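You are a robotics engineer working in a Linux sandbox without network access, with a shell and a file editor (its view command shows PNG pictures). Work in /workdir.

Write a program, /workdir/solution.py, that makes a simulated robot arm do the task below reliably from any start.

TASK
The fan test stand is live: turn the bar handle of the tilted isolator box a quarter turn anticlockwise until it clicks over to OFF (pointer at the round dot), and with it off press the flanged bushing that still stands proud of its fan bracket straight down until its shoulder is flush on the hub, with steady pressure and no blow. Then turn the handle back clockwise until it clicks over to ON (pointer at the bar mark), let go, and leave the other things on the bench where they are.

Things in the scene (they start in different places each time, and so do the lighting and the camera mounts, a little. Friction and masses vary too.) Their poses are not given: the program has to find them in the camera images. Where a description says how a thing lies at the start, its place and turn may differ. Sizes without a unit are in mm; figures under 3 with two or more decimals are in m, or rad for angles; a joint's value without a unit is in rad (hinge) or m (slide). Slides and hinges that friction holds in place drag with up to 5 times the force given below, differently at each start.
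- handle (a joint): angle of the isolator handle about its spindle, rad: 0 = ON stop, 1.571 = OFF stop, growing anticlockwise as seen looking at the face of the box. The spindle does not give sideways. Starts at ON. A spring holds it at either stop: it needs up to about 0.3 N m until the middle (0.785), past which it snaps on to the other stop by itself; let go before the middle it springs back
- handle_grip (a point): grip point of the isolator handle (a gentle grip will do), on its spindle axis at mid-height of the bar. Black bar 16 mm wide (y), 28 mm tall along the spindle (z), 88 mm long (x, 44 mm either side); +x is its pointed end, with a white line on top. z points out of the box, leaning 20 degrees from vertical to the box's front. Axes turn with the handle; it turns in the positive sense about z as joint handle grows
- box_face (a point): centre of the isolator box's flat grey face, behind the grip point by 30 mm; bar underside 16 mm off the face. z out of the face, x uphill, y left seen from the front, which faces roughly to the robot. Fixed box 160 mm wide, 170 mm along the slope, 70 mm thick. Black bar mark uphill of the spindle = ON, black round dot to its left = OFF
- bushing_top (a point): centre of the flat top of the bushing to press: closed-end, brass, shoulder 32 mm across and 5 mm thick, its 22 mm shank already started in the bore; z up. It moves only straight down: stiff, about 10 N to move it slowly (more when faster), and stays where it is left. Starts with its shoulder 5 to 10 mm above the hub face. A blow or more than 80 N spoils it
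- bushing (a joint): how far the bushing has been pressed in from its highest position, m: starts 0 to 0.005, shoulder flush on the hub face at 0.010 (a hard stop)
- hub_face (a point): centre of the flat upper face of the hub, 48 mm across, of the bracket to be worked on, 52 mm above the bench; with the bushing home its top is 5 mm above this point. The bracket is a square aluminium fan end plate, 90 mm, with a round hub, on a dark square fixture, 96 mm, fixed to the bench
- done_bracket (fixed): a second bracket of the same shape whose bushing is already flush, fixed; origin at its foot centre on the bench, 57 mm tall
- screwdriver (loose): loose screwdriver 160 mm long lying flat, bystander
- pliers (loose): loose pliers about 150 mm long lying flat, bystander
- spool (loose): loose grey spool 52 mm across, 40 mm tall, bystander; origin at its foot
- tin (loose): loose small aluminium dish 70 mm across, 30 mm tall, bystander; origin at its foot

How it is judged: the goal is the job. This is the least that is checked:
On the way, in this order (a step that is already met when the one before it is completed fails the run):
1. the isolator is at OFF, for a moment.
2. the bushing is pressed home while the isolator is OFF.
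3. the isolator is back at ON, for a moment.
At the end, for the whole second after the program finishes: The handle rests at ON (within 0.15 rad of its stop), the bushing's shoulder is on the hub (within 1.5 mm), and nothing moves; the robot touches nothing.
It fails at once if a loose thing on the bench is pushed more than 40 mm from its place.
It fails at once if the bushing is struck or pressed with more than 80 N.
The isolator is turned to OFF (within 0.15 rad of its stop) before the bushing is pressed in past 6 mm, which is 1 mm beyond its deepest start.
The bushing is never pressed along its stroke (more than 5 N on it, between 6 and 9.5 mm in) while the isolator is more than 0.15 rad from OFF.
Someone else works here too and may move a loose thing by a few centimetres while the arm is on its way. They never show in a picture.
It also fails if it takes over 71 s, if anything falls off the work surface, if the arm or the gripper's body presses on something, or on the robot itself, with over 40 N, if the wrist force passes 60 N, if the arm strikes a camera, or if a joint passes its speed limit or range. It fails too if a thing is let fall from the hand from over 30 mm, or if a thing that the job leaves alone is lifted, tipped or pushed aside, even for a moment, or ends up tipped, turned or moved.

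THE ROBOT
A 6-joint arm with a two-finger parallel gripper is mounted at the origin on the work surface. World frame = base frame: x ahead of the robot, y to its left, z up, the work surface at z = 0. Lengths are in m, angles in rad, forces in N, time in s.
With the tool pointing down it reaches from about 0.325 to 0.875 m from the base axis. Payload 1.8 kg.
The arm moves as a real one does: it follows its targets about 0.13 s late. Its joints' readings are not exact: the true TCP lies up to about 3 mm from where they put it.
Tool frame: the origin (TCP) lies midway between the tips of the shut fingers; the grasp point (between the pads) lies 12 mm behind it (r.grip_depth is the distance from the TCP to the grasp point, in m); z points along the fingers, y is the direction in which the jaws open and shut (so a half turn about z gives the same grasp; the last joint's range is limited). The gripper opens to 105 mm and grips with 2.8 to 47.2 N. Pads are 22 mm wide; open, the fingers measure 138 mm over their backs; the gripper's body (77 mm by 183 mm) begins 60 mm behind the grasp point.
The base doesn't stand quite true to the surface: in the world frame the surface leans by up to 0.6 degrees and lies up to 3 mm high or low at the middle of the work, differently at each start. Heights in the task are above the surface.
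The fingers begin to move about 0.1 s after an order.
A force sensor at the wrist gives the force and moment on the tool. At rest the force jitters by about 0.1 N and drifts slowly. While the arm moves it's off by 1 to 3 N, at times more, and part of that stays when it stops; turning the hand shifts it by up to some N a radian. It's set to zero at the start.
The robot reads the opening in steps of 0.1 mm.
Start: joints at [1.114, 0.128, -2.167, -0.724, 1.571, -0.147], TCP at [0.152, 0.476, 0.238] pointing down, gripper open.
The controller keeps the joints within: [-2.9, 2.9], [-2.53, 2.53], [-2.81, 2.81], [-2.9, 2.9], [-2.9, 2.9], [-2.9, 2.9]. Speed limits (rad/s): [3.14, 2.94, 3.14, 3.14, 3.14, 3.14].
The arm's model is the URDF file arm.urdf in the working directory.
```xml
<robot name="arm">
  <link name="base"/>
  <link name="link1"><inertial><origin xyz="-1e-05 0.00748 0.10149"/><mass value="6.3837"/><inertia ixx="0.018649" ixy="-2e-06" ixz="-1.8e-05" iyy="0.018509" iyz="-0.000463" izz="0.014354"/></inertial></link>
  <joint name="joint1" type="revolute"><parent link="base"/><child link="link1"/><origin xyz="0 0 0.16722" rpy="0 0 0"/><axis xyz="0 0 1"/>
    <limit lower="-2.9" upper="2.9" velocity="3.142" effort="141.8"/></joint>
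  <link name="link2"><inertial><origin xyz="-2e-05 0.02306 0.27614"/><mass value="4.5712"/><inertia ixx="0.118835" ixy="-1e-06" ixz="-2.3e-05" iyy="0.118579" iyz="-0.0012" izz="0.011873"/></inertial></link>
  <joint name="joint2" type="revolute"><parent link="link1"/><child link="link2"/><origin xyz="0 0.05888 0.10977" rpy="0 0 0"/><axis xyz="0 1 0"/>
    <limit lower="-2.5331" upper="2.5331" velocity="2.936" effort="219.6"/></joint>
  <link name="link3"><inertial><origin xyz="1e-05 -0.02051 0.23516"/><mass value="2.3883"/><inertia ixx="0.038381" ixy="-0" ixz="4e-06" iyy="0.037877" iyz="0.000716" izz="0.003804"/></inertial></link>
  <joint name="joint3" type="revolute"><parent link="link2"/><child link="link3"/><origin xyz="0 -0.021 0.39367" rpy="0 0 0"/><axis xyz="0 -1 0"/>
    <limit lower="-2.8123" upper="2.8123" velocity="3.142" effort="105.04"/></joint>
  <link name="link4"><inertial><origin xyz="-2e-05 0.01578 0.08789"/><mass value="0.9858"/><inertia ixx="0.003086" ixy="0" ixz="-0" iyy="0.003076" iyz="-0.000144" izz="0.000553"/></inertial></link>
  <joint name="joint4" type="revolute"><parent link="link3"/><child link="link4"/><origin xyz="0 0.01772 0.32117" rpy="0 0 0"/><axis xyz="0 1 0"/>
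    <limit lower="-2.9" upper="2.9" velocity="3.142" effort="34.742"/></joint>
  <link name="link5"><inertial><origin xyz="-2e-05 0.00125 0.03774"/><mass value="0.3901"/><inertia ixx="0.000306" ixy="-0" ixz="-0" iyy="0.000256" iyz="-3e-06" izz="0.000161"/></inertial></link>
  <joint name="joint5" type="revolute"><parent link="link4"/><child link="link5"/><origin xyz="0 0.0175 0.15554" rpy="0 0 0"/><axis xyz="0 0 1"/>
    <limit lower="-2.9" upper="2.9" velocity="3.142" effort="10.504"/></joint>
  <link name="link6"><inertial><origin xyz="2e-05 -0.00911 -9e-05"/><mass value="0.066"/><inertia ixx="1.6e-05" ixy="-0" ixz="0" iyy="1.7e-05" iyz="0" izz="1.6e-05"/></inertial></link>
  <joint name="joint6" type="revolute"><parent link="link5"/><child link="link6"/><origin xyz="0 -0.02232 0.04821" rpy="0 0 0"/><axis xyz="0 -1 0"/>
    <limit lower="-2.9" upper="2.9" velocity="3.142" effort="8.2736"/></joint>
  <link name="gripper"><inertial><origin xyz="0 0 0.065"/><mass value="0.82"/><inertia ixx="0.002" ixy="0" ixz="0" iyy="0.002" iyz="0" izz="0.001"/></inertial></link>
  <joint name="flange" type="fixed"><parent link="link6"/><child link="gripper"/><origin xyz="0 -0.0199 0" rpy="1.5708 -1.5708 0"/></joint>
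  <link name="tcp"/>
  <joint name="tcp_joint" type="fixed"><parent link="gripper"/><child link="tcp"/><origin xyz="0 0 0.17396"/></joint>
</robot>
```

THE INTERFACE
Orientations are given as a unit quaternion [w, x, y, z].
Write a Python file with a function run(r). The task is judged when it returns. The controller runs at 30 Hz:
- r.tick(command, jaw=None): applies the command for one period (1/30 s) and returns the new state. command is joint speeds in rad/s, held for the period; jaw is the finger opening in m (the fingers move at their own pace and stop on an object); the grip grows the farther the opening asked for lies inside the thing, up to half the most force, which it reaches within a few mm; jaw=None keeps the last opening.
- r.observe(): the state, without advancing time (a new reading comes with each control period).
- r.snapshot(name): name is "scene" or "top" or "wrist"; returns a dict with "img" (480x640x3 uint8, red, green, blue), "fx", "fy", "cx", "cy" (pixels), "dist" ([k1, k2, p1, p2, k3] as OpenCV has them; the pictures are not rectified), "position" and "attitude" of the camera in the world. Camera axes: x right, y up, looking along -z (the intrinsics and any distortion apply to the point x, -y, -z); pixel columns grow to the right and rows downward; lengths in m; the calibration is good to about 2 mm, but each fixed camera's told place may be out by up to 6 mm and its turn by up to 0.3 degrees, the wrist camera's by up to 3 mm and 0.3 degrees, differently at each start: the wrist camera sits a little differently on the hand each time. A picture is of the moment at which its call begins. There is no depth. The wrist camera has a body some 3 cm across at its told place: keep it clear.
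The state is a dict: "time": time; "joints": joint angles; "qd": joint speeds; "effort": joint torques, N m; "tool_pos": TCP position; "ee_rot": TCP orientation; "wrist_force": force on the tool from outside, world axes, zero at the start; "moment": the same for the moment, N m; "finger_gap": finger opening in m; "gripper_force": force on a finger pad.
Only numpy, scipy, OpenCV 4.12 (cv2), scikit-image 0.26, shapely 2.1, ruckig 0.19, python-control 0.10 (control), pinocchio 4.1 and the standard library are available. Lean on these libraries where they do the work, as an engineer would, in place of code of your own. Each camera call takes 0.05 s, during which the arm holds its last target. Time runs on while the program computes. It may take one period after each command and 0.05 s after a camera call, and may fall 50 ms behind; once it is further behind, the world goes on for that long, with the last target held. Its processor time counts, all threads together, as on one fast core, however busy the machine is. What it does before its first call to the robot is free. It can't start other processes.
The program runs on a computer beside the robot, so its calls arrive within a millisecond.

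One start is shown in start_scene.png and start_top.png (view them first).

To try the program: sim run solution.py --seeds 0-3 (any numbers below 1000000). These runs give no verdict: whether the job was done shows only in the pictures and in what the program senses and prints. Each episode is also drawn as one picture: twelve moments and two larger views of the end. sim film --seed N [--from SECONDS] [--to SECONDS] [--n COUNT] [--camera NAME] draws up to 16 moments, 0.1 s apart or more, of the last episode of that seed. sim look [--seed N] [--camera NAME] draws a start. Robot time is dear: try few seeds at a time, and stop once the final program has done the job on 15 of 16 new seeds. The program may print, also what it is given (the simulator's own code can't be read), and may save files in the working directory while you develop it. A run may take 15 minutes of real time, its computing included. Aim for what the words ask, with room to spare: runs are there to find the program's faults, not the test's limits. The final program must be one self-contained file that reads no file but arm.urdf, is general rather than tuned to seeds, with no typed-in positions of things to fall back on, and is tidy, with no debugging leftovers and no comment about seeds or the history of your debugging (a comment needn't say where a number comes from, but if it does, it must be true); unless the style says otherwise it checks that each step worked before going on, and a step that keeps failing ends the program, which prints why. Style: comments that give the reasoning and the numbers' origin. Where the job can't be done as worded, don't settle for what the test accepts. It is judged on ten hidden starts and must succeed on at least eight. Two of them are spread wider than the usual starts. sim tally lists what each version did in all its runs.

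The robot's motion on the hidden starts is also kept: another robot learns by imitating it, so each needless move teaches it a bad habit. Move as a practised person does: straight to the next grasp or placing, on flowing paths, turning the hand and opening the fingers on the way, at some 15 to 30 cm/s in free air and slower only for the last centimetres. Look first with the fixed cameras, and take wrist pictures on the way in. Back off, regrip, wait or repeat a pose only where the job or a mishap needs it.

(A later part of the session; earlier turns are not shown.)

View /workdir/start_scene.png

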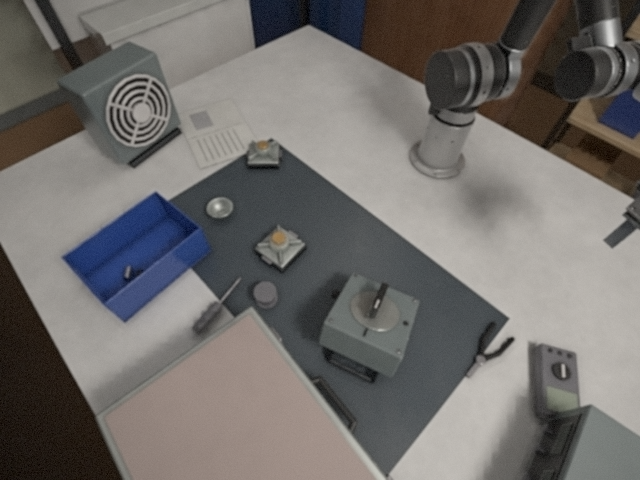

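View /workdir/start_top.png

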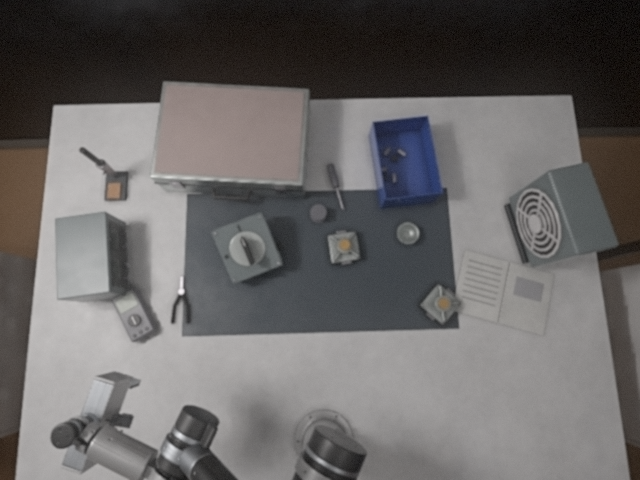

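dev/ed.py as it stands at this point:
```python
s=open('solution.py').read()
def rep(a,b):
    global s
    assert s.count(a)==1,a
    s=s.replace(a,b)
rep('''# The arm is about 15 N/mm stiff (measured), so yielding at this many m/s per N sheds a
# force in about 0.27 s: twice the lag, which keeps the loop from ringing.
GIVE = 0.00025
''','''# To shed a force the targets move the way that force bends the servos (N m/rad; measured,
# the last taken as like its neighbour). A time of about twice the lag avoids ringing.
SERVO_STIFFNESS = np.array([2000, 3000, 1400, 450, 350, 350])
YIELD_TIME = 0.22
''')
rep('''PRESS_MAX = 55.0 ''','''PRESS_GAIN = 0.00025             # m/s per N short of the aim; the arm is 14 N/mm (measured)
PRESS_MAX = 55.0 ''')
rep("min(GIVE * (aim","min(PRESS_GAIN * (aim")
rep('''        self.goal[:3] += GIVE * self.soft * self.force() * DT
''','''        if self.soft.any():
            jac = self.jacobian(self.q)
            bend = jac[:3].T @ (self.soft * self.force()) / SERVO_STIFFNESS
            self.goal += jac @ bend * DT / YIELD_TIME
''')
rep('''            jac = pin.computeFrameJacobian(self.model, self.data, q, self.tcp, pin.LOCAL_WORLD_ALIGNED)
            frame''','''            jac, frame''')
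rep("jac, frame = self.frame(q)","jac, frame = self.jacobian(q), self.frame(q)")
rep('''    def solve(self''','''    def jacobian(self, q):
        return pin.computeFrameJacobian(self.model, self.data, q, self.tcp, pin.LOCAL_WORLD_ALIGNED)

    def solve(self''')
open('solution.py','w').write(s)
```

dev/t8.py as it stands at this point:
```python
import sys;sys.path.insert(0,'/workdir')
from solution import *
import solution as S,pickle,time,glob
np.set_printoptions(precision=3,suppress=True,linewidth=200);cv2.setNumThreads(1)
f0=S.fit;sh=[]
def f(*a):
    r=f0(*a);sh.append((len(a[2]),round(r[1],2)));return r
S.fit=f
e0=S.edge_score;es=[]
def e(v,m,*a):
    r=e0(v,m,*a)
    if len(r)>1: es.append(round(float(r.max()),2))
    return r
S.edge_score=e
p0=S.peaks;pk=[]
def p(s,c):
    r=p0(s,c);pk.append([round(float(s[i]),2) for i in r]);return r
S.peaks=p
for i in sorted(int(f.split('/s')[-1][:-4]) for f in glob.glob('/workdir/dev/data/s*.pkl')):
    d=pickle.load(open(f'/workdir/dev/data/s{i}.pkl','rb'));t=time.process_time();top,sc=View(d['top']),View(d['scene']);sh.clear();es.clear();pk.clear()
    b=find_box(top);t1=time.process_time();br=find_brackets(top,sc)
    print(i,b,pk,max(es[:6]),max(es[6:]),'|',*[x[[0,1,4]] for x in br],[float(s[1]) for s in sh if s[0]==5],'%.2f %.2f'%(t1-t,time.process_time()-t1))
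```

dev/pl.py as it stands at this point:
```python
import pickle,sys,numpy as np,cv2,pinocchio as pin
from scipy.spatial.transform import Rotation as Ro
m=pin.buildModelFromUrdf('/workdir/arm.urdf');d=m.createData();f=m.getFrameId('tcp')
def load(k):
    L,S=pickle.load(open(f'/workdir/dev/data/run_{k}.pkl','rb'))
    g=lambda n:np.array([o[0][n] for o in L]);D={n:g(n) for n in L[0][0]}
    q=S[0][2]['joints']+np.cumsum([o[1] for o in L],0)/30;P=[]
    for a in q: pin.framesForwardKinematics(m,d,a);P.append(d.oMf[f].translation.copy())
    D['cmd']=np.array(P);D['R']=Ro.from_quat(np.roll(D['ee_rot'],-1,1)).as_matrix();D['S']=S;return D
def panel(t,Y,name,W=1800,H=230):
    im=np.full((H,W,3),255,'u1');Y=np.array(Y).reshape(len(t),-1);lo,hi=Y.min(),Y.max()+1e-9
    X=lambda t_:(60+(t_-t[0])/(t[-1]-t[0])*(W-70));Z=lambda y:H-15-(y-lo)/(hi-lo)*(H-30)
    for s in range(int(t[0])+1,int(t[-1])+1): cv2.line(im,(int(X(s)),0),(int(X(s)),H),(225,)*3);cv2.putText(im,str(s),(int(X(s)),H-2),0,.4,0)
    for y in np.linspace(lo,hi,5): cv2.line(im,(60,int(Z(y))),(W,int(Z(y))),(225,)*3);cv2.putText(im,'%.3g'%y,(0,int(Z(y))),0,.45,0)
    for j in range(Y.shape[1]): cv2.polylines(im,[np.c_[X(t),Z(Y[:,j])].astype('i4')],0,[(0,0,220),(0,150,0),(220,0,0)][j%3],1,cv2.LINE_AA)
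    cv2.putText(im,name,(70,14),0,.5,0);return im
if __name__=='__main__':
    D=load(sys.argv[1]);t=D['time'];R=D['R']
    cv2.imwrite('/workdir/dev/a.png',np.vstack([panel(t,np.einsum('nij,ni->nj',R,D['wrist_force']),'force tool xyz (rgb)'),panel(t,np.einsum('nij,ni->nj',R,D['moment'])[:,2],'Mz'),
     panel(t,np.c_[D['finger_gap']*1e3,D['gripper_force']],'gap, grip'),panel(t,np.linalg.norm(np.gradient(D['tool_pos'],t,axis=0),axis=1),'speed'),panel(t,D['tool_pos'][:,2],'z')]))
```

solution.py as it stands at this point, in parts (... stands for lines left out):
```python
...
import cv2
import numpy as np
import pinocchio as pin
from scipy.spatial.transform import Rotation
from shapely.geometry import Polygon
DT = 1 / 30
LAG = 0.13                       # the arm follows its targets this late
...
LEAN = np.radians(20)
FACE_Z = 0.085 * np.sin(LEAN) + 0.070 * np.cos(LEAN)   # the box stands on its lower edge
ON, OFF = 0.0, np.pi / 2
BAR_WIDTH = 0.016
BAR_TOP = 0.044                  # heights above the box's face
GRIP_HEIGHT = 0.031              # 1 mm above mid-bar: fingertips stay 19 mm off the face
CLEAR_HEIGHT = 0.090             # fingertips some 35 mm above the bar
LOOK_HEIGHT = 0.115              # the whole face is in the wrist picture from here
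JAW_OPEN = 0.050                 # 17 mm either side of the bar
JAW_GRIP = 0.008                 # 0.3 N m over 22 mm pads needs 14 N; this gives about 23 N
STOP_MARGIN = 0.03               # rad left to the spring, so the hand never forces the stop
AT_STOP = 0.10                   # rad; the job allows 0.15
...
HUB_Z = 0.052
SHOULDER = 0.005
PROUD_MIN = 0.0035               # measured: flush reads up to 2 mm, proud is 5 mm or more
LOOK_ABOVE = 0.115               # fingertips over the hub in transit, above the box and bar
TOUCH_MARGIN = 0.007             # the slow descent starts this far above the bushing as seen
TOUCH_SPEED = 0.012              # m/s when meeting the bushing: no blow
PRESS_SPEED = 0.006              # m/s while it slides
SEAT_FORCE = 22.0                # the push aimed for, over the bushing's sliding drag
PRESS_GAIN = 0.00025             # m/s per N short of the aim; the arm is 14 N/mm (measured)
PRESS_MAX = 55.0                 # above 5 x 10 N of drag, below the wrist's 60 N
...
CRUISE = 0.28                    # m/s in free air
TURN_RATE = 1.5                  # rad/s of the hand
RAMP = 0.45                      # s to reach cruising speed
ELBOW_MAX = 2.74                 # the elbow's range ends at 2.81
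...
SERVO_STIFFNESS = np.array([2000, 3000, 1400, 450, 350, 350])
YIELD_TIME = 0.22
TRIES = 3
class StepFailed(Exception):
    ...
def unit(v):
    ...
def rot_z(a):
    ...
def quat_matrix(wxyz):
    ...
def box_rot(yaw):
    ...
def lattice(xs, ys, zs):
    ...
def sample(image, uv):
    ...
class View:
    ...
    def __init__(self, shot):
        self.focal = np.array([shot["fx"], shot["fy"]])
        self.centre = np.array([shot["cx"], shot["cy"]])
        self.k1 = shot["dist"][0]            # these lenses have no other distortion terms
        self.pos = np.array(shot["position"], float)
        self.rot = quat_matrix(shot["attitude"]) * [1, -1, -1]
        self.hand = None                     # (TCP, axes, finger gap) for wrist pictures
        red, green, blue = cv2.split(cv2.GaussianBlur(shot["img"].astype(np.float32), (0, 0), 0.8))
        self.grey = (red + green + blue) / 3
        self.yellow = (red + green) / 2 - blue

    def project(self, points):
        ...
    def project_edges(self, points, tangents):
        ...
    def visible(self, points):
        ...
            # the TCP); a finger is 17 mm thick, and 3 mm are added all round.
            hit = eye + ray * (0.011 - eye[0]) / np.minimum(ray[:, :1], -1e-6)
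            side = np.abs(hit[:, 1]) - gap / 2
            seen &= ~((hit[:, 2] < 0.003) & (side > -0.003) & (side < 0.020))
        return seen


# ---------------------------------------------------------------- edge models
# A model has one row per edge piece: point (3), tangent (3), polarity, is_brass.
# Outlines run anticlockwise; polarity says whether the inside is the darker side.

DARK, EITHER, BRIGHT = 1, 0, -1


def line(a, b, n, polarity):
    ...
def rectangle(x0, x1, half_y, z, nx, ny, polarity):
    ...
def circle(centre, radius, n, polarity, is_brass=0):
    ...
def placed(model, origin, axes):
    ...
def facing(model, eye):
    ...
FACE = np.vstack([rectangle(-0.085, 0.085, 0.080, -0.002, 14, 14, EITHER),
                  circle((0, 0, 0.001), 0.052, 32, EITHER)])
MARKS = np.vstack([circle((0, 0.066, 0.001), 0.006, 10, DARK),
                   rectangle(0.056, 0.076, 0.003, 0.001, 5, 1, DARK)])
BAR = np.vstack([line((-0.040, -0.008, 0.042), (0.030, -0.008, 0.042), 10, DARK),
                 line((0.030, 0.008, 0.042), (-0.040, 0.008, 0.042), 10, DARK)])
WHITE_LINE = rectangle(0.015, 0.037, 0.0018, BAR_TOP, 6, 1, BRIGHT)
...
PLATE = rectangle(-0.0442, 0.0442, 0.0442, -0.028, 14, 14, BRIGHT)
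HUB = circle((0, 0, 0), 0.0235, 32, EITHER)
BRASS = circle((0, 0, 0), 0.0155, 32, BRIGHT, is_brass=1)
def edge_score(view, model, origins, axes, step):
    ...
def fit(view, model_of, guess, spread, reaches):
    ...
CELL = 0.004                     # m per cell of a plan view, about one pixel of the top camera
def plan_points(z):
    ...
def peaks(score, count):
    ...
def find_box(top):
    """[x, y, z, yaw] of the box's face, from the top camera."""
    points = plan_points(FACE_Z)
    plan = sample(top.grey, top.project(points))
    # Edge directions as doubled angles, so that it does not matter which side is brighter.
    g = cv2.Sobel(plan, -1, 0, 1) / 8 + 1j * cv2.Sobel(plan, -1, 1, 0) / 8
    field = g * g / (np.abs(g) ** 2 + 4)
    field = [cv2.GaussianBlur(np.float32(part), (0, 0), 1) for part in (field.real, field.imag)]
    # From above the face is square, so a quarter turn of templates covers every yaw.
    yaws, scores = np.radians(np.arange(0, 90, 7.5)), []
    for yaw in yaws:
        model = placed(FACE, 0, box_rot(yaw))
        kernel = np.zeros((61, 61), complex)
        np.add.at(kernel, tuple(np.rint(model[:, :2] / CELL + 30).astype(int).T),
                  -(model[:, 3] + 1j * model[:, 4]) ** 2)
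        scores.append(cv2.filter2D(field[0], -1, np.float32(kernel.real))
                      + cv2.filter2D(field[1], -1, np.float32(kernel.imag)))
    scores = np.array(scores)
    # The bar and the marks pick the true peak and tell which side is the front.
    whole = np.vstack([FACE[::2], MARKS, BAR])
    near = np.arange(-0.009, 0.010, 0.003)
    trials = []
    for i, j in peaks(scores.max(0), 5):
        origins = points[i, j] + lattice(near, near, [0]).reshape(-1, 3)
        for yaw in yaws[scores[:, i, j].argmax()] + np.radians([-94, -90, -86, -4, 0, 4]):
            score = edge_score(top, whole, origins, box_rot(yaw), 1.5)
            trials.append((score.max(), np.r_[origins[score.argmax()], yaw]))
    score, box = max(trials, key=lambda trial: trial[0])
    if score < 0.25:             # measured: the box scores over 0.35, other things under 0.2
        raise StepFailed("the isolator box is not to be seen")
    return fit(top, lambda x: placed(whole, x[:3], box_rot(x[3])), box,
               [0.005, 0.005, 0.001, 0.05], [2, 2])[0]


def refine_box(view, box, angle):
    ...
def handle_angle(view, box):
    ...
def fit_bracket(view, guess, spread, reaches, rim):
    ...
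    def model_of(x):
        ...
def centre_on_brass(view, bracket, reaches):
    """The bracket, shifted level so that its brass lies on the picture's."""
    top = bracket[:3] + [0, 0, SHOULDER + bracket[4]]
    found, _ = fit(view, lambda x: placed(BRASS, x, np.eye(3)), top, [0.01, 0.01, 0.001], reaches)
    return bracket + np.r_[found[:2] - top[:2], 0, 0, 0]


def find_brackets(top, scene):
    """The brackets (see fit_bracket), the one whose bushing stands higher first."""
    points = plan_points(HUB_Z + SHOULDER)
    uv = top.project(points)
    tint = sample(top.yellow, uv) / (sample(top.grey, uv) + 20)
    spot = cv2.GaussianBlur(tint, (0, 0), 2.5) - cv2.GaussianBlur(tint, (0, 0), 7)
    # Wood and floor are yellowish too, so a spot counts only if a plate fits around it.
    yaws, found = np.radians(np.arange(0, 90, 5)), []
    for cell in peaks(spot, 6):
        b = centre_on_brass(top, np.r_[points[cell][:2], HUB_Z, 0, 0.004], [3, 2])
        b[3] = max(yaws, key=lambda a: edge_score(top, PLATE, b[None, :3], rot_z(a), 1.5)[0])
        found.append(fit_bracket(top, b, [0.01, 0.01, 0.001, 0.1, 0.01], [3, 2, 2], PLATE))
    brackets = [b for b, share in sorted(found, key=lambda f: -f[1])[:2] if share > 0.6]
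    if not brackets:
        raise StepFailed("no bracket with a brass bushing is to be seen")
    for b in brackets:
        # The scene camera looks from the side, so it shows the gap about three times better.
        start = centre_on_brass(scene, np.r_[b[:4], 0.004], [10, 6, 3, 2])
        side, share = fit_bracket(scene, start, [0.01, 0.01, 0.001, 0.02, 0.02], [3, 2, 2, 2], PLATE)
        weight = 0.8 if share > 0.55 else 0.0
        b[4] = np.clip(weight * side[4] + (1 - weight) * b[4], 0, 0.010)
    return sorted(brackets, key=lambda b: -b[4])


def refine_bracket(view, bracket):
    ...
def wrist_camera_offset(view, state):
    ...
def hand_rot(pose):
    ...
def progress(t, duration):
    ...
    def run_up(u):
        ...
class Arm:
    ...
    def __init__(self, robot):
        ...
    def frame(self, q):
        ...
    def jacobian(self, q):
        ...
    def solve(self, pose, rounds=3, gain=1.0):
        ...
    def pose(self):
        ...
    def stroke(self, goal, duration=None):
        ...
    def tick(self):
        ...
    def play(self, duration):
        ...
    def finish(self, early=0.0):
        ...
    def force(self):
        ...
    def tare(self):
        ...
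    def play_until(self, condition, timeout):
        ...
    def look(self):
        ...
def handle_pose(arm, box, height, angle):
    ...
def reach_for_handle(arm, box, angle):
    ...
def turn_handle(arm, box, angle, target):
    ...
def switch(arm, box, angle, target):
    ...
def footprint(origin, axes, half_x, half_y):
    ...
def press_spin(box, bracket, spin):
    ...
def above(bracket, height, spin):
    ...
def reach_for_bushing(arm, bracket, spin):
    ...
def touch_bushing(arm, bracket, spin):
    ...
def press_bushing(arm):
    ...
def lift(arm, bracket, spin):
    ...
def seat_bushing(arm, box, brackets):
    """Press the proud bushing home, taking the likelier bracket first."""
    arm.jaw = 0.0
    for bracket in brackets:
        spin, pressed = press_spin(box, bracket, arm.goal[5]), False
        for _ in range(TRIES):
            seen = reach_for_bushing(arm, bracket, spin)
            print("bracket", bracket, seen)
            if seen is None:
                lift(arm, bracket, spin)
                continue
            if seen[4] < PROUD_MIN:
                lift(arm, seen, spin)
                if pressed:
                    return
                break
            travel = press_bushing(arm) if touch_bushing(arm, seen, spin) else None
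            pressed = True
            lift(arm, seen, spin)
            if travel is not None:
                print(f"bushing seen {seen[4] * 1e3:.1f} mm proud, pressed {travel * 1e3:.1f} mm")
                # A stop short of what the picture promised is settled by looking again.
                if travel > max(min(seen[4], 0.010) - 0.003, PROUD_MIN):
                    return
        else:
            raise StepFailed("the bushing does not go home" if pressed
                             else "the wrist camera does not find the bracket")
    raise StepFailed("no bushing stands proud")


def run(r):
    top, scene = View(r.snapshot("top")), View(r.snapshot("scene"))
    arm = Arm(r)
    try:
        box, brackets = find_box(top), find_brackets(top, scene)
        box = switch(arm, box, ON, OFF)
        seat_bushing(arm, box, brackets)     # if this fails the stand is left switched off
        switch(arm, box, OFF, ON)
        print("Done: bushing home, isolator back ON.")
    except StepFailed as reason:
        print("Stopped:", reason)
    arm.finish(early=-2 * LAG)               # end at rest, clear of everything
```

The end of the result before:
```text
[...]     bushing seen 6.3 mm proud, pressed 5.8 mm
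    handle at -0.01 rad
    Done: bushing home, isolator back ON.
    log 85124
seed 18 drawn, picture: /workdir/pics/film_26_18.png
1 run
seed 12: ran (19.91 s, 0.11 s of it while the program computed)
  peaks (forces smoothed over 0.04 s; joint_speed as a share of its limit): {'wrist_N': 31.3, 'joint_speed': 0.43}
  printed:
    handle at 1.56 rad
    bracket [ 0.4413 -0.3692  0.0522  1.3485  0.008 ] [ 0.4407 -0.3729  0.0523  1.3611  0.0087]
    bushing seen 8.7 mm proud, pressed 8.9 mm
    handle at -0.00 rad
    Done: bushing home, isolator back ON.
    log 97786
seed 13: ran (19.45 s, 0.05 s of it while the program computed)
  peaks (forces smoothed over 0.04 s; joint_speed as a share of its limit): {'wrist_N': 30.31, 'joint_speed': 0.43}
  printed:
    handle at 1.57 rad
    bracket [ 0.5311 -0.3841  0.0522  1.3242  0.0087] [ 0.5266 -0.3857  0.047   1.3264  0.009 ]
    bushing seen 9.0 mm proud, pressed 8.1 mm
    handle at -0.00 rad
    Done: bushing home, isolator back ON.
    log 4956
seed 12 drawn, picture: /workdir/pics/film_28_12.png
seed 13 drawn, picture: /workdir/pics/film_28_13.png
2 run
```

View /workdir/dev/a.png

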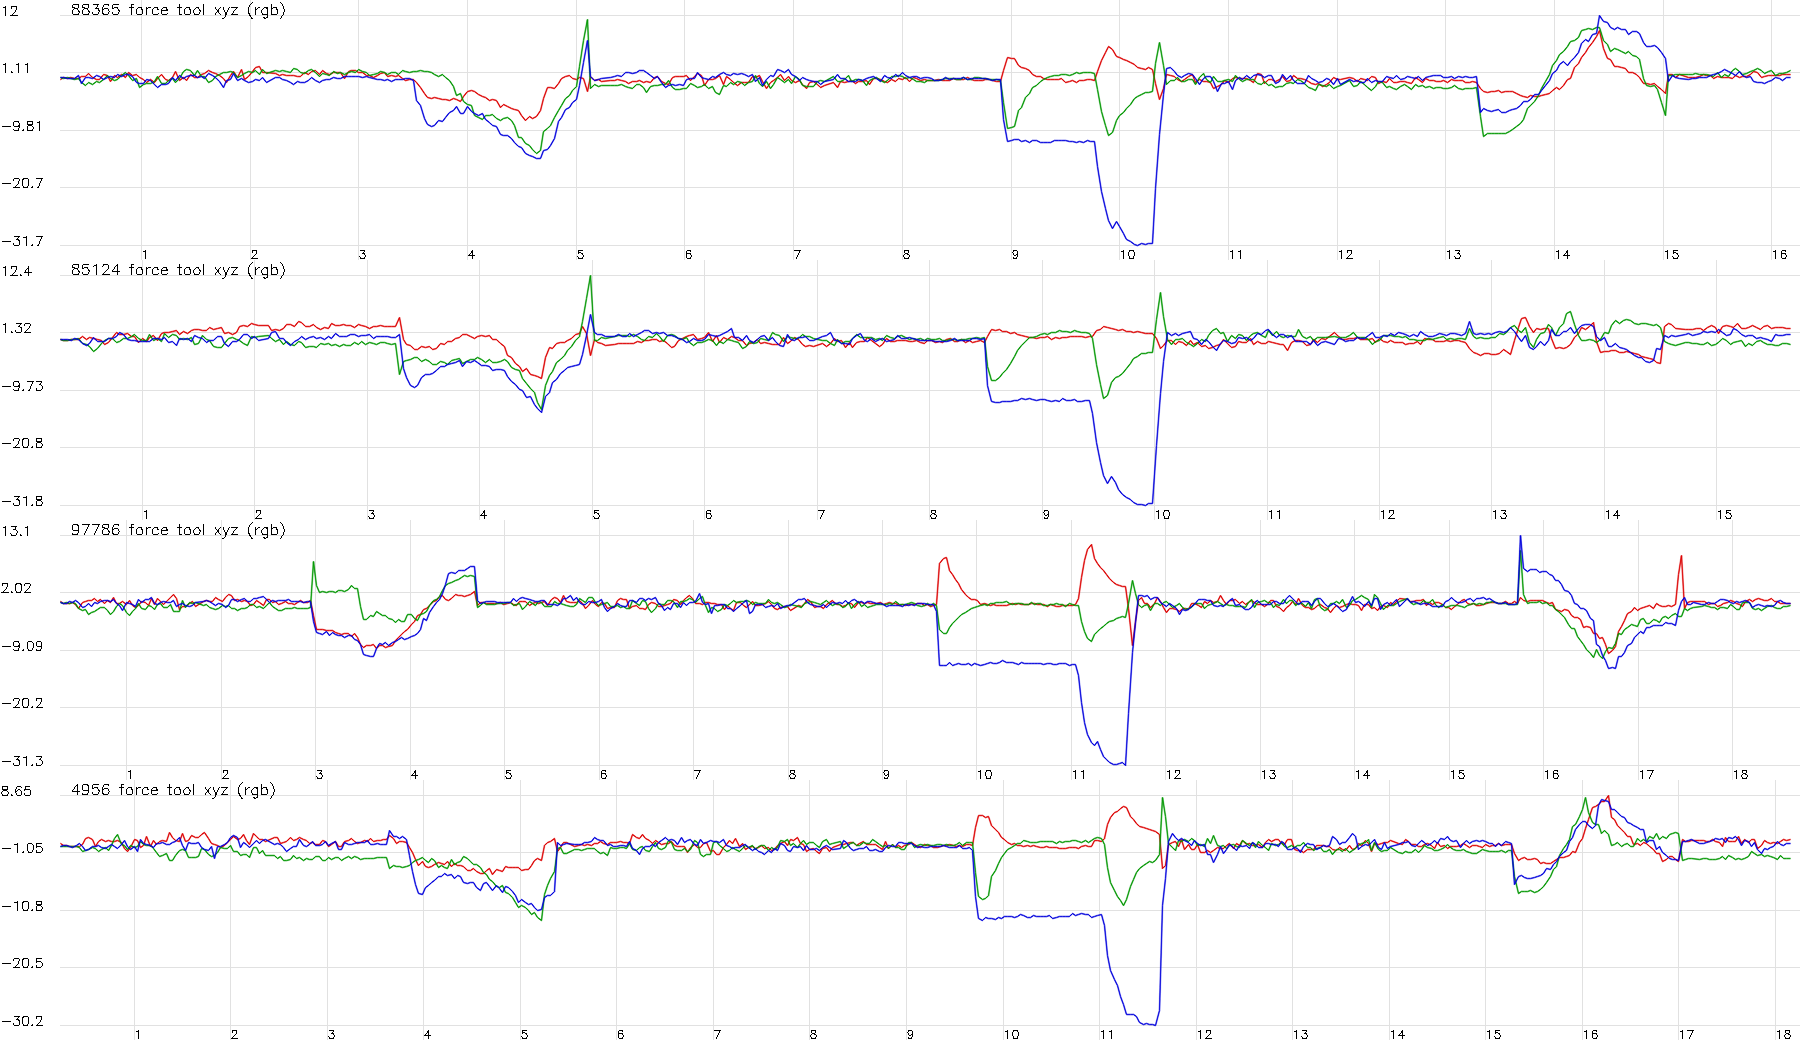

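```bash
cd /workdir; cat > dev/ed.py <<'E'
s=open('solution.py').read()
def rep(a,b):
    global s
    assert s.count(a)==1,a
    s=s.replace(a,b)
rep('''        # The scene camera looks from the side, so it shows the gap about three times better.
''','''        # Each view's gap counts by the square of the pixels that a millimetre of it spans.
''')
rep('''        weight = 0.8 if share > 0.55 else 0.0
        b[4] = np.clip(weight * side[4] + (1 - weight) * b[4], 0, 0.010)
''','''        weights = [np.sum(np.diff(v.project(b[:3] + [[0, 0, 0], [0, 0, 0.001]]), axis=0) ** 2)
                   for v in (top, scene)]
        gap = np.average([b[4], side[4]], weights=weights) if share > 0.5 else b[4]
        b[4] = np.clip(gap, 0, 0.010)
''')
rep("if share > 0.6]","if share > 0.5]")
rep("if score < 0.25:             # measured: the box scores over 0.35, other things under 0.2","if score < 0.23:             # measured: the box scores 0.4 or more, other things up to 0.22")
open('solution.py','w').write(s)
E
python dev/ed.py; cat > dev/t9.py <<'E'
import sys;sys.path.insert(0,'/workdir')
from solution import *
import solution as S,pickle,glob
np.set_printoptions(precision=3,suppress=True,linewidth=200);cv2.setNumThreads(1)
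rng=np.random.default_rng(0)
def spoil(d,k):
    im=d['img'].astype(float)
    if k==1: im=im*.6+rng.normal(0,2,im.shape)
    if k==2: im=im*[1.3,1.2,1.0]+rng.normal(0,2,im.shape)
    if k==3: im=im*[.7,.78,.9]+rng.normal(0,3,im.shape)
    return dict(d,img=np.clip(im,0,255).astype('u1'))
for i in range(20):
    d=pickle.load(open(f'/workdir/dev/data/s{i}.pkl','rb'));o=[]
    for k in range(4):
        top,sc=View(spoil(d['top'],k)),View(spoil(d['scene'],k))
        try:
            b=find_box(top);br=find_brackets(top,sc);c=wrist_camera_offset(View(spoil(d['wrist'],k)),d['state'])
            if k==0:b0,br0,c0=b,br,c
            o.append('%s%s%s%s %s'%('ok' if np.abs(b-b0)[:2].max()<.004 and abs(b[3]-b0[3])<.04 else 'BOX!','' if np.abs(br[0]-br0[0])[:2].max()<.005 else ' ORDER!','' if len(br)==2 and np.abs(np.sum(br,0)-np.sum(br0,0))[:2].max()<.01 else ' SET!','' if np.abs(c-c0).max()<.001 else ' CAM!','/'.join('%.1f'%(x[4]*1e3) for x in br)))
        except StepFailed as e:o.append(str(e))
    print(i,' | '.join(o))
f0=S.fit
def f(*a):
    r=f0(*a);print('%d:%.2f'%(len(a[2]),r[1]),end=' ');return r
S.fit=f
E
python dev/t9.py
```

```text
0 ok 9.0/1.2 | ok 10.0/3.8 | ok 9.7/5.3 | ok 8.7/0.0
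1 ok 6.1/0.3 | ok 6.0/0.0 | ok 6.8/6.3 | ok 3.9/0.0
2 ok 7.6/0.3 | ok 7.3/3.3 | ok 10.0/8.8 | ok 2.0/0.0
3 ok 8.1/1.6 | ok 10.0/3.1 | ok 9.8/5.2 | ok 7.3/0.0
4 ok 6.7/0.0 | ok 7.0/0.0 | ok 8.4/2.2 | ok 8.3/0.0
5 ok 6.9/1.2 | ok 8.3/4.4 | ok 8.5/3.7 | ok ORDER! 1.1/0.4
6 ok 3.0/2.0 | ok 5.4/1.5 | ok 4.7/3.7 | ok 3.2/0.0
7 ok 6.8/3.2 | ok 9.1/2.8 | ok 7.3/6.4 | ok 3.7/1.4
8 ok 10.0/0.0 | ok 10.0/0.0 | ok 10.0/3.9 | ok 8.6/0.0
9 ok 6.6/1.8 | ok 6.2/1.3 | ok 6.6/0.0 | ok 2.1/0.7
10 ok 6.0/1.3 | ok 6.2/5.4 | ok 6.5/5.0 | ok ORDER! 0.2/0.0
11 ok 8.2/3.1 | ok 8.3/1.1 | ok 10.0/7.4 | ok 5.7/2.1
12 ok 7.6/0.0 | ok 10.0/4.4 | ok 7.5/5.8 | ok CAM! 7.2/0.0
13 ok 8.3/0.0 | ok 7.1/1.1 | ok 9.3/2.6 | ok 6.1/0.0
14 ok 6.6/0.8 | ok 9.8/1.4 | ok 8.4/3.7 | ok ORDER! 0.0/0.0
15 ok 7.5/0.9 | ok 7.6/0.6 | ok 8.0/4.6 | ok 2.9/0.2
16 ok 7.1/1.1 | ok 5.6/1.8 | ok 8.4/3.2 | ok 5.8/0.2
17 ok 6.6/1.5 | ok 7.0/2.4 | ok 8.9/5.1 | ok 3.2/0.0
18 ok 6.8/2.0 | ok 7.4/5.0 | ok 8.0/1.3 | ok 2.8/2.4
19 ok 5.8/2.3 | ok 7.9/3.2 | ok 10.0/6.1 | ok 3.5/1.9
```

```bash
cd /workdir; cp solution.py dev/v2.py; cat > dev/ed.py <<'E'
s=open('solution.py').read()
def rep(a,b):
    global s
    assert s.count(a)==1,a
    s=s.replace(a,b)
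rep('''        self.yellow = (red + green) / 2 - blue
''','''        # A ratio, so that under tinted light an edge between greys is not taken for brass.
        self.yellow = 150 * ((red + green) / 2 - blue) / (self.grey + 10)
''')
rep('''    uv = top.project(points)
    tint = sample(top.yellow, uv) / (sample(top.grey, uv) + 20)
''','''    tint = sample(top.yellow, top.project(points))
''')
open('solution.py','w').write(s)
E
python dev/ed.py; python dev/t9.py
```

```text
0 ok 8.8/0.3 | ok 8.7/2.8 | ok 10.0/0.0 | ok 6.8/3.1
1 ok 8.0/0.0 | ok 6.0/0.0 | ok 7.7/0.0 | ok 5.4/0.3
2 ok 6.0/0.0 | ok 9.2/0.0 | ok 6.1/2.8 | ok 2.8/0.0
3 ok 10.0/0.4 | ok 7.0/1.3 | ok 7.9/0.3 | ok 7.5/0.0
4 ok 6.9/0.0 | ok 6.2/0.0 | ok 8.1/0.0 | ok 7.9/0.0
5 ok 2.7/1.6 | ok 10.0/3.5 | ok 2.7/1.5 | ok 10.0/2.3
6 ok 1.0/0.6 | ok ORDER! 2.8/0.0 | ok 3.1/0.0 | ok ORDER! 3.2/0.5
7 ok 7.3/1.0 | ok 7.6/1.6 | ok 6.3/1.8 | ok 4.6/1.9
8 ok 9.6/0.0 | ok 9.7/0.0 | ok 8.5/0.0 | ok 9.9/0.0
9 ok 5.8/1.2 | ok 7.7/2.0 | ok 7.1/1.5 | ok 5.0/1.5
10 ok 5.5/0.6 | ok ORDER! 3.5/0.9 | ok 3.5/0.5 | ok ORDER! 1.6/0.9
11 ok 5.6/2.2 | ok 5.2/0.6 | ok 5.0/2.2 | ok 6.1/1.3
12 ok 6.3/0.0 | ok 9.0/2.5 | ok 6.3/0.0 | ok CAM! 6.5/2.1
13 ok 7.4/0.0 | ok 7.0/0.0 | ok 6.8/0.0 | ok 6.8/0.4
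14 ok 2.3/0.6 | ok ORDER! 0.7/0.3 | ok 3.3/0.0 | ok ORDER! 0.4/0.3
15 ok 10.0/0.1 | ok 10.0/0.7 | ok 10.0/1.2 | ok 10.0/1.3
16 ok 5.6/0.0 | ok 5.3/0.0 | ok 5.7/0.4 | ok 4.7/1.1
17 ok 3.8/0.0 | ok 3.2/1.4 | ok 4.0/1.0 | ok 4.1/1.4
18 ok 4.4/1.8 | ok 4.1/2.7 | ok 2.7/1.2 | ok 3.4/1.5
19 ok 5.6/2.2 | ok 6.9/2.7 | ok 4.9/1.4 | ok 4.9/0.9
```

```bash
cd /workdir; cp dev/v2.py solution.py; cat > dev/ed.py <<'E'
s=open('solution.py').read()
def rep(a,b):
    global s
    assert s.count(a)==1,a
    s=s.replace(a,b)
rep('''        self.yellow = (red + green) / 2 - blue
''','''        # Balanced on the brighter half of the picture (bench, aluminium), so that under
        # tinted light an edge between two greys is not taken for an edge of the brass.
        warm, coarse = (red + green) / 2, np.s_[::8, ::8]
        bright = self.grey[coarse] >= np.median(self.grey[coarse])
        self.yellow = warm * np.median((blue[coarse] / (warm[coarse] + 1))[bright]) - blue
''')
rep('''# ---------------------------------------------------------------- edge models
''','''def steady_view(robot, name):
    """A fixed camera's view averaged over three frames: a 5 mm gap is only about a pixel."""
    shots = [robot.snapshot(name) for _ in range(3)]
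    return View({**shots[0], "img": np.mean([s["img"] for s in shots], axis=0, dtype=np.float32)})


# ---------------------------------------------------------------- edge models
''')
rep('View(r.snapshot("top")), View(r.snapshot("scene"))','steady_view(r, "top"), steady_view(r, "scene")')
open('solution.py','w').write(s)
E
python dev/ed.py; python dev/t9.py
cat > dev/t10.py <<'E'
import sys;sys.path.insert(0,'/workdir')
from solution import *
import solution as S,pickle,time
np.set_printoptions(precision=4,suppress=True,linewidth=200);cv2.setNumThreads(1)
f0=S.fit;sh=[]
def f(*a):
    r=f0(*a);sh.append(round(float(r[1]),2));return r
S.fit=f
for k in sys.argv[1:]:
    L,P=pickle.load(open(f'/workdir/dev/data/run_{k}.pkl','rb'))
    av=lambda n:View({**[p[1] for p in P if p[0]==n][0],'img':np.mean([p[1]['img'] for p in P if p[0]==n],0)})
    top,sc=av('top'),av('scene');W=[p for p in P if p[0]=='wrist'];sh.clear()
    off=wrist_camera_offset(View(W[0][1]),W[0][2]);c=sh[-1];b=find_box(top);br=find_brackets(top,sc);V=[]
    for _,d,st in W[1:]:
        v=View(d);R=quat_matrix(st['ee_rot']);v.pos+=R@off;v.hand=(st['tool_pos'],R,st['finger_gap']);V.append(v)
    if len(V)!=5: print(k,'views',len(V));continue
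    sh.clear();b1=refine_box(V[0],b,ON);handle_angle(V[1],b1);x=refine_bracket(V[2],br[0]);b2=refine_box(V[3],b1,OFF);handle_angle(V[4],b2)
    F=np.array([o[0]['wrist_force'] for o in L]);T=np.array([o[0]['tool_pos'] for o in L]);G=np.array([o[0]['finger_gap'] for o in L])
    i=np.where((F[:,2]>6)&(G<.002))[0][0];Fn=np.linalg.norm(F,axis=1)
    # least distance of the fingertips (not in the last descent) over the bar / face
    Rb=box_rot(b1[3]);Q=(T-b1[:3])@Rb;rad=np.hypot(Q[:,0],Q[:,1]);m=(rad>.012)&(rad<.085)
    print(k,'cam',c,'shares',sh,'gaps',[round(float(a[4])*1e3,1) for a in br],'dbox',((b1-b)*1e3).round(1),((b2-b1)*1e3).round(1),'touch-pred %.1f xy %.1f'%((T[i,2]-x[2]-x[4]-.005)*1e3,np.linalg.norm(T[i,:2]-x[:2])*1e3),'vtouch %.0f'%((T[i-3,2]-T[i-1,2])*15e3),'turnF %.0f'%Fn[G>.01].max(),'barclear %.0f'%((Q[m,2].min()-.044)*1e3),'q3 %.2f q6 %.2f'%(min(o[0]['joints'][2] for o in L),min(o[0]['joints'][5] for o in L)))
E
python dev/t10.py 88365 85124 97786 4956
```

```text
0 ok 9.6/0.0 | ok 9.3/3.3 | ok 7.0/0.8 | ok 10.0/1.7
1 ok 4.1/0.1 | ok 5.7/0.0 | ok 4.8/0.6 | ok 5.1/1.1
2 ok 6.0/0.2 | ok 6.0/1.4 | ok 6.9/2.3 | ok 3.0/0.2
3 ok 6.9/0.8 | ok 9.2/0.4 | ok 8.0/0.3 | ok 8.0/0.0
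4 ok 6.8/0.0 | ok 7.0/0.0 | ok 8.7/0.0 | ok 8.0/0.0
5 ok 5.7/0.7 | ok 6.4/0.0 | ok 3.7/0.5 | ok 3.1/2.9
6 ok 1.9/1.8 | ok 5.0/1.4 | ok 2.6/1.2 | ok 4.2/0.2
7 ok 3.6/2.0 | ok 8.8/1.6 | ok ORDER! 2.4/2.1 | ok 6.3/2.6
8 ok 9.4/0.0 | ok 10.0/0.0 | ok 8.8/0.0 | ok 10.0/0.0
9 ok 5.3/2.0 | ok 4.8/2.2 | ok 5.5/2.1 | ok 4.1/0.8
10 ok 4.9/0.6 | ok 3.5/2.9 | ok 3.3/0.0 | ok 1.9/1.2
11 ok 6.5/2.4 | ok 6.3/1.0 | ok 5.5/2.4 | ok 6.4/1.5
12 ok 8.3/0.0 | ok 10.0/1.9 | ok 6.7/0.0 | ok CAM! 7.6/3.0
13 ok 8.4/0.0 | ok 7.3/0.4 | ok 7.1/0.0 | ok 6.3/0.4
14 ok 6.0/0.0 | ok 1.2/0.5 | ok 6.0/0.0 | ok 0.9/0.4
15 ok 6.7/0.9 | ok 7.3/0.9 | ok 6.2/2.4 | ok 6.1/1.9
16 ok 7.0/0.1 | ok 5.2/0.0 | ok 6.1/0.9 | ok 6.1/2.5
17 ok 5.6/0.6 | ok 3.6/1.3 | ok 5.1/1.8 | ok 6.3/2.2
18 ok 4.1/2.1 | ok 6.7/4.4 | ok 2.3/1.1 | ok 4.3/2.0
19 ok 5.5/2.2 | ok 6.8/2.8 | ok 5.0/1.9 | ok 4.9/1.2
88365 cam 0.97 shares [0.66, 0.79, 1.0, 0.75, 0.71, 0.85] gaps [5.7, 0.7] dbox [ -2.7   0.9  -2.1 -16.8] [ 0.5  1.1 -0.5  1.1] touch-pred -0.9 xy 1.0 vtouch 12 turnF 22 barclear 33 q3 -2.50 q6 -2.06
85124 cam 0.94 shares [0.68, 0.84, 0.94, 0.67, 0.66, 0.91] gaps [4.1, 2.1] dbox [ -3.8  -3.   -3.1 -15.8] [-0.4  2.4  0.   3.2] touch-pred 0.6 xy 1.0 vtouch 13 turnF 21 barclear 16 q3 -2.71 q6 -1.75
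97786 cam 1.0 shares [0.79, 0.82, 0.97, 0.76, 0.64, 0.94] gaps [8.3, 0.0] dbox [-4.8 -2.  -7.4 -9.3] [ 1.3 -1.  -0.8 -3.9] touch-pred -0.2 xy 1.0 vtouch 12 turnF 18 barclear 36 q3 -2.66 q6 -2.63
4956 cam 0.97 shares [0.77, 0.82, 1.0, 0.76, 0.63, 0.85] gaps [8.4, 0.0] dbox [-7.5 -3.1 -4.3 -5.7] [0.5 1.4 0.5 0. ] touch-pred 0.9 xy 1.1 vtouch 13 turnF 17 barclear 31 q3 -2.38 q6 -2.10
```

```bash
cd /workdir; cat > dev/t11.py <<'E'
import sys;sys.path.insert(0,'/workdir')
from solution import *
import pickle,itertools
np.set_printoptions(precision=1,suppress=True,linewidth=220);cv2.setNumThreads(1)
rng=np.random.default_rng(0)
def spoil(d,k):
    im=d['img'].astype(float)
    if k==1: im=im*.8+rng.normal(0,1,im.shape)
    if k==2: im=im*[1.15,1.1,1.0]
    return dict(d,img=np.clip(im,0,255).astype('u1'))
def centroid(v,b,lev):
    c=b[:3]+[0,0,.009];g=np.arange(-.028,.0281,.001);P=lattice(g,g,[0])[:,:,0]
    for _ in range(2):
        y=sample(v.yellow,v.project(c+P));r=np.linalg.norm(P,axis=-1);bg=np.median(y[r>.024]);pk=np.mean(y[r<.008])
        w=np.clip((y-bg)/(pk-bg)-lev,0,.8-lev)*(r<.024);c=c+(P*w[...,None]).sum((0,1))/w.sum()
    return c
def gap(v,b,lev,far):
    b=centre_on_brass(v,np.r_[b[:4],.004],[10,6,3,2]);c=centroid(v,b,lev)
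    eye=(v.pos-b[:3])@rot_z(b[3]);pl=PLATE
    if far==1 and v.pos[2]<1: pl=PLATE[facing(PLATE,eye)|(np.abs(np.cross(unit(eye[:2]),PLATE[:,:2]))>.03)]
    if far==2 and v.pos[2]<1: pl=PLATE[facing(PLATE,eye)]
    x,sh=fit(v,lambda x:placed(pl,x[:3],rot_z(x[3])),np.r_[c[:2],b[2:4]],[.01,.01,.001,.02],[3,2,2,2])
    d=v.project(x[:3]+[0,0,.01])-v.project(x[:3]+[0,0,.005]);e=v.project(c)-v.project(x[:3]+[0,0,.005])
    return e@d/(d@d)*5,d@d
R={}
for i in range(20):
    d=pickle.load(open(f'dev/data/s{i}.pkl','rb'));br=find_brackets(View(d['top']),View(d['scene']))
    for k in range(3):
        top,sc=View(spoil(d['top'],k)),View(spoil(d['scene'],k))
        for lev,far in itertools.product((.3,.5,.65),(0,1,2)):
            o=[]
            for b in br:
                (a,wa),(c,wc)=gap(top,b,lev,far),gap(sc,b,lev,far);o+=[c,(a*wa+c*wc)/(wa+wc)]
            R.setdefault((lev,far),[]).append(o)
for k,v in R.items():
    v=np.array(v);print(k,'flush %.1f+-%.1f'%(v[:,3].mean(),v[:,3].std()),'proud %.1f+-%.1f'%(v[:,1].mean(),v[:,1].std()),np.sort(v[:,1]-v[:,3])[:8],np.sort(v[:,0]-v[:,2])[:4])
E
python dev/t11.py 2>&1 | grep -v -i -e deprec -e 'pl=PLATE'
```

```text
(0.3, 0) flush 0.6+-1.1 proud 5.0+-1.5 [1.8 2.  2.1 2.1 2.1 2.2 2.3 2.3] [1.1 1.4 1.6 1.7]
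(0.3, 1) flush 1.2+-1.0 proud 5.6+-1.3 [2.4 2.5 2.6 2.6 2.7 2.7 2.7 2.8] [2.1 2.1 2.2 2.3]
(0.3, 2) flush 1.6+-1.0 proud 6.3+-1.5 [2.8 2.8 2.9 2.9 2.9 3.  3.1 3.2] [2.8 2.8 2.9 2.9]
(0.5, 0) flush 0.5+-1.1 proud 5.1+-1.5 [2.1 2.1 2.4 2.6 2.6 2.6 2.6 2.7] [1.5 1.5 1.7 2.1]
(0.5, 1) flush 1.0+-0.9 proud 5.7+-1.3 [2.8 2.8 2.8 2.9 3.1 3.1 3.1 3.2] [2.3 2.4 2.4 2.6]
(0.5, 2) flush 1.5+-1.0 proud 6.4+-1.5 [3.2 3.2 3.2 3.3 3.4 3.5 3.5 3.7] [3.  3.1 3.2 3.4]
(0.65, 0) flush 0.4+-1.1 proud 5.3+-1.4 [2.3 2.3 2.4 2.5 2.6 2.8 2.9 2.9] [1.6 1.7 1.7 2.3]
(0.65, 1) flush 1.0+-1.0 proud 5.8+-1.2 [2.7 2.9 2.9 3.  3.1 3.2 3.3 3.4] [2.5 2.6 2.7 2.7]
(0.65, 2) flush 1.4+-1.0 proud 6.5+-1.5 [3.3 3.4 3.5 3.6 3.6 3.6 3.7 3.8] [2.9 3.2 3.3 3.3]
```

```bash
cd /workdir; cat > dev/ed.py <<'E'
s=open('solution.py').read()
def rep(a,b):
    global s
    assert s.count(a)==1,a
    s=s.replace(a,b)
a=s.index("        # Each view's gap counts");b=s.index("    return sorted(brackets")
s=s[:a]+'''        # The top camera's steep view gives only a rough gap, kept if the bracket is hidden.
        gap = gap_from_side(scene, b)
        b[4] = np.clip(b[4] if gap is None else gap, 0, 0.010)
'''+s[b:]
rep('''def find_brackets(''','''def gap_from_side(scene, bracket):
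    """The gap under a bushing's shoulder as the scene camera sees it; None if it is hidden.

    The brass is only ten pixels wide here, so the centroid of its yellowest part (its top)
    is steadier than its outline. It is compared with the plate's two near edges, as the hub
    and the ribs cover the far ones.
    """
    top = centre_on_brass(scene, np.r_[bracket[:4], 0.004], [10, 6, 3, 2])[:3] + [0, 0, 0.009]
    steps = np.arange(-0.028, 0.0281, 0.001)
    patch = lattice(steps, steps, [0])[:, :, 0]
    radius = np.linalg.norm(patch, axis=-1)
    for _ in range(2):
        yellow = sample(scene.yellow, scene.project(top + patch))
        yellow -= np.median(yellow[radius > 0.024])
        peak = yellow[radius < 0.008].mean()
        if peak < 8:             # measured: brass gives 20 or more
            return None
        weight = np.clip(yellow / peak - 0.65, 0, 0.15) * (radius < 0.024)
        top += (patch * weight[..., None]).sum((0, 1)) / weight.sum()
    near = PLATE[facing(PLATE, (scene.pos - bracket[:3]) @ rot_z(bracket[3]))]
    hub, share = fit(scene, lambda x: placed(near, x[:3], rot_z(x[3])), np.r_[top[:2], bracket[2:4]],
                     [0.01, 0.01, 0.001, 0.02], [3, 2, 2, 2])
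    flush, raised = scene.project(hub[:3] + [[0, 0, SHOULDER], [0, 0, SHOULDER + 0.010]])
    rise = raised - flush
    return 0.010 * (scene.project(top) - flush) @ rise / (rise @ rise) if share > 0.5 else None


def find_brackets(''')
rep('''            print("bracket", bracket, seen)
''','')
open('solution.py','w').write(s)
E
python dev/ed.py; python dev/t9.py
sed 's/        if peak < 8: /        print("PK",round(float(peak)))\n        if peak < 8: /' solution.py > /tmp/solution.py; sed 's#/workdir.)#/tmp'"'"')#; s/range(4)/range(1)/' dev/t9.py > /tmp/t9.py; python /tmp/t9.py | grep PK | sort -k2 -n | head -3
cat > dev/fault.py <<'E'

SEAT_FORCE=60.
_rb,_fb,_th,_pb,_rr=refine_box,find_brackets,turn_handle,press_bushing,refine_bracket
N={'b':0,'t':0,'p':0}
def refine_box(*a):
    N['b']+=1; return None if N['b']==1 else _rb(*a)
def find_brackets(*a): return _fb(*a)[::-1]
def turn_handle(arm,box,angle,target):
    N['t']+=1; return _th(arm,box,angle,0.5 if N['t']==1 else target)
def press_bushing(arm):
    t=_pb(arm); print('travel',t); return None
def refine_bracket(*a):
    x=_rr(*a); print('seen',x); return x
E
cat solution.py dev/fault.py dev/wrap_tail.py > dev/wf.py; sim run dev/wf.py --seeds 0; python dev/pl.py 63720
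```

View /workdir/dev/a.png

```text
0 ok 9.2/4.3 | ok 8.7/3.8 | ok 9.3/4.4 | ok 8.4/3.6
1 ok 4.7/0.0 | ok 5.6/0.0 | ok 5.0/0.0 | ok 5.0/0.0
2 ok 6.4/1.1 | ok 6.7/0.6 | ok 6.6/1.3 | ok 6.8/1.2
3 ok 6.4/1.7 | ok 5.8/1.7 | ok 6.5/1.2 | ok 6.3/1.6
4 ok 4.6/1.0 | ok 4.8/1.1 | ok 4.6/0.7 | ok 4.6/1.0
5 ok 5.1/1.8 | ok 4.9/1.0 | ok 5.2/1.4 | ok 4.7/1.2
6 ok 7.0/2.0 | ok 6.3/2.1 | ok 7.2/2.0 | ok 6.3/1.7
7 ok 6.1/2.3 | ok 6.4/2.1 | ok 6.1/2.3 | ok 6.3/1.7
8 ok 9.9/0.3 | ok 9.3/0.1 | ok 9.0/0.4 | ok 9.5/0.1
9 ok 5.5/0.7 | ok 4.7/0.3 | ok 5.6/1.0 | ok 5.3/0.8
10 ok 4.3/1.1 | ok 4.9/1.5 | ok 4.5/0.7 | ok 4.4/0.7
11 ok 7.5/1.9 | ok 7.7/1.3 | ok 7.6/2.2 | ok 7.9/2.4
12 ok 4.4/0.0 | ok 4.4/0.0 | ok 4.4/0.0 | ok CAM! 4.3/0.0
13 ok 6.1/1.2 | ok 5.8/0.9 | ok 6.1/1.2 | ok 6.2/1.4
14 ok 4.6/0.7 | ok 5.3/0.2 | ok 5.0/0.6 | ok 4.4/0.1
15 ok 4.4/0.0 | ok 5.0/0.0 | ok 4.6/0.0 | ok 4.3/0.0
16 ok 5.4/0.8 | ok 5.1/1.0 | ok 5.3/0.8 | ok 4.9/0.7
17 ok 6.5/1.5 | ok 6.2/1.5 | ok 6.5/1.5 | ok 6.1/1.3
18 ok 5.0/0.9 | ok 5.2/0.4 | ok 5.3/1.0 | ok 4.5/0.7
19 ok 8.7/2.3 | ok 8.5/2.8 | ok 8.8/2.6 | ok 9.1/2.3
PK 27
PK 27
PK 30
seed 0: ran (27.1 s, 0.05 s of it while the program computed)
  peaks (forces smoothed over 0.04 s; joint_speed as a share of its limit): {'wrist_N': 53.02, 'joint_speed': 0.43}
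  printed:
    handle at 0.13 rad
    handle at 1.57 rad
    seen [0.6001 0.0208 0.0524 1.3618 0.0006]
    seen [ 0.4981 -0.3265  0.05    0.0618  0.0116]
    travel 0.010250491863258174
    seen [ 0.4981 -0.3263  0.0505  0.0661  0.0013]
    handle at -0.00 rad
    Done: bushing home, isolator back ON.
    log 63720
seed 0 drawn, picture: /workdir/pics/film_29_0.png
1 run
```

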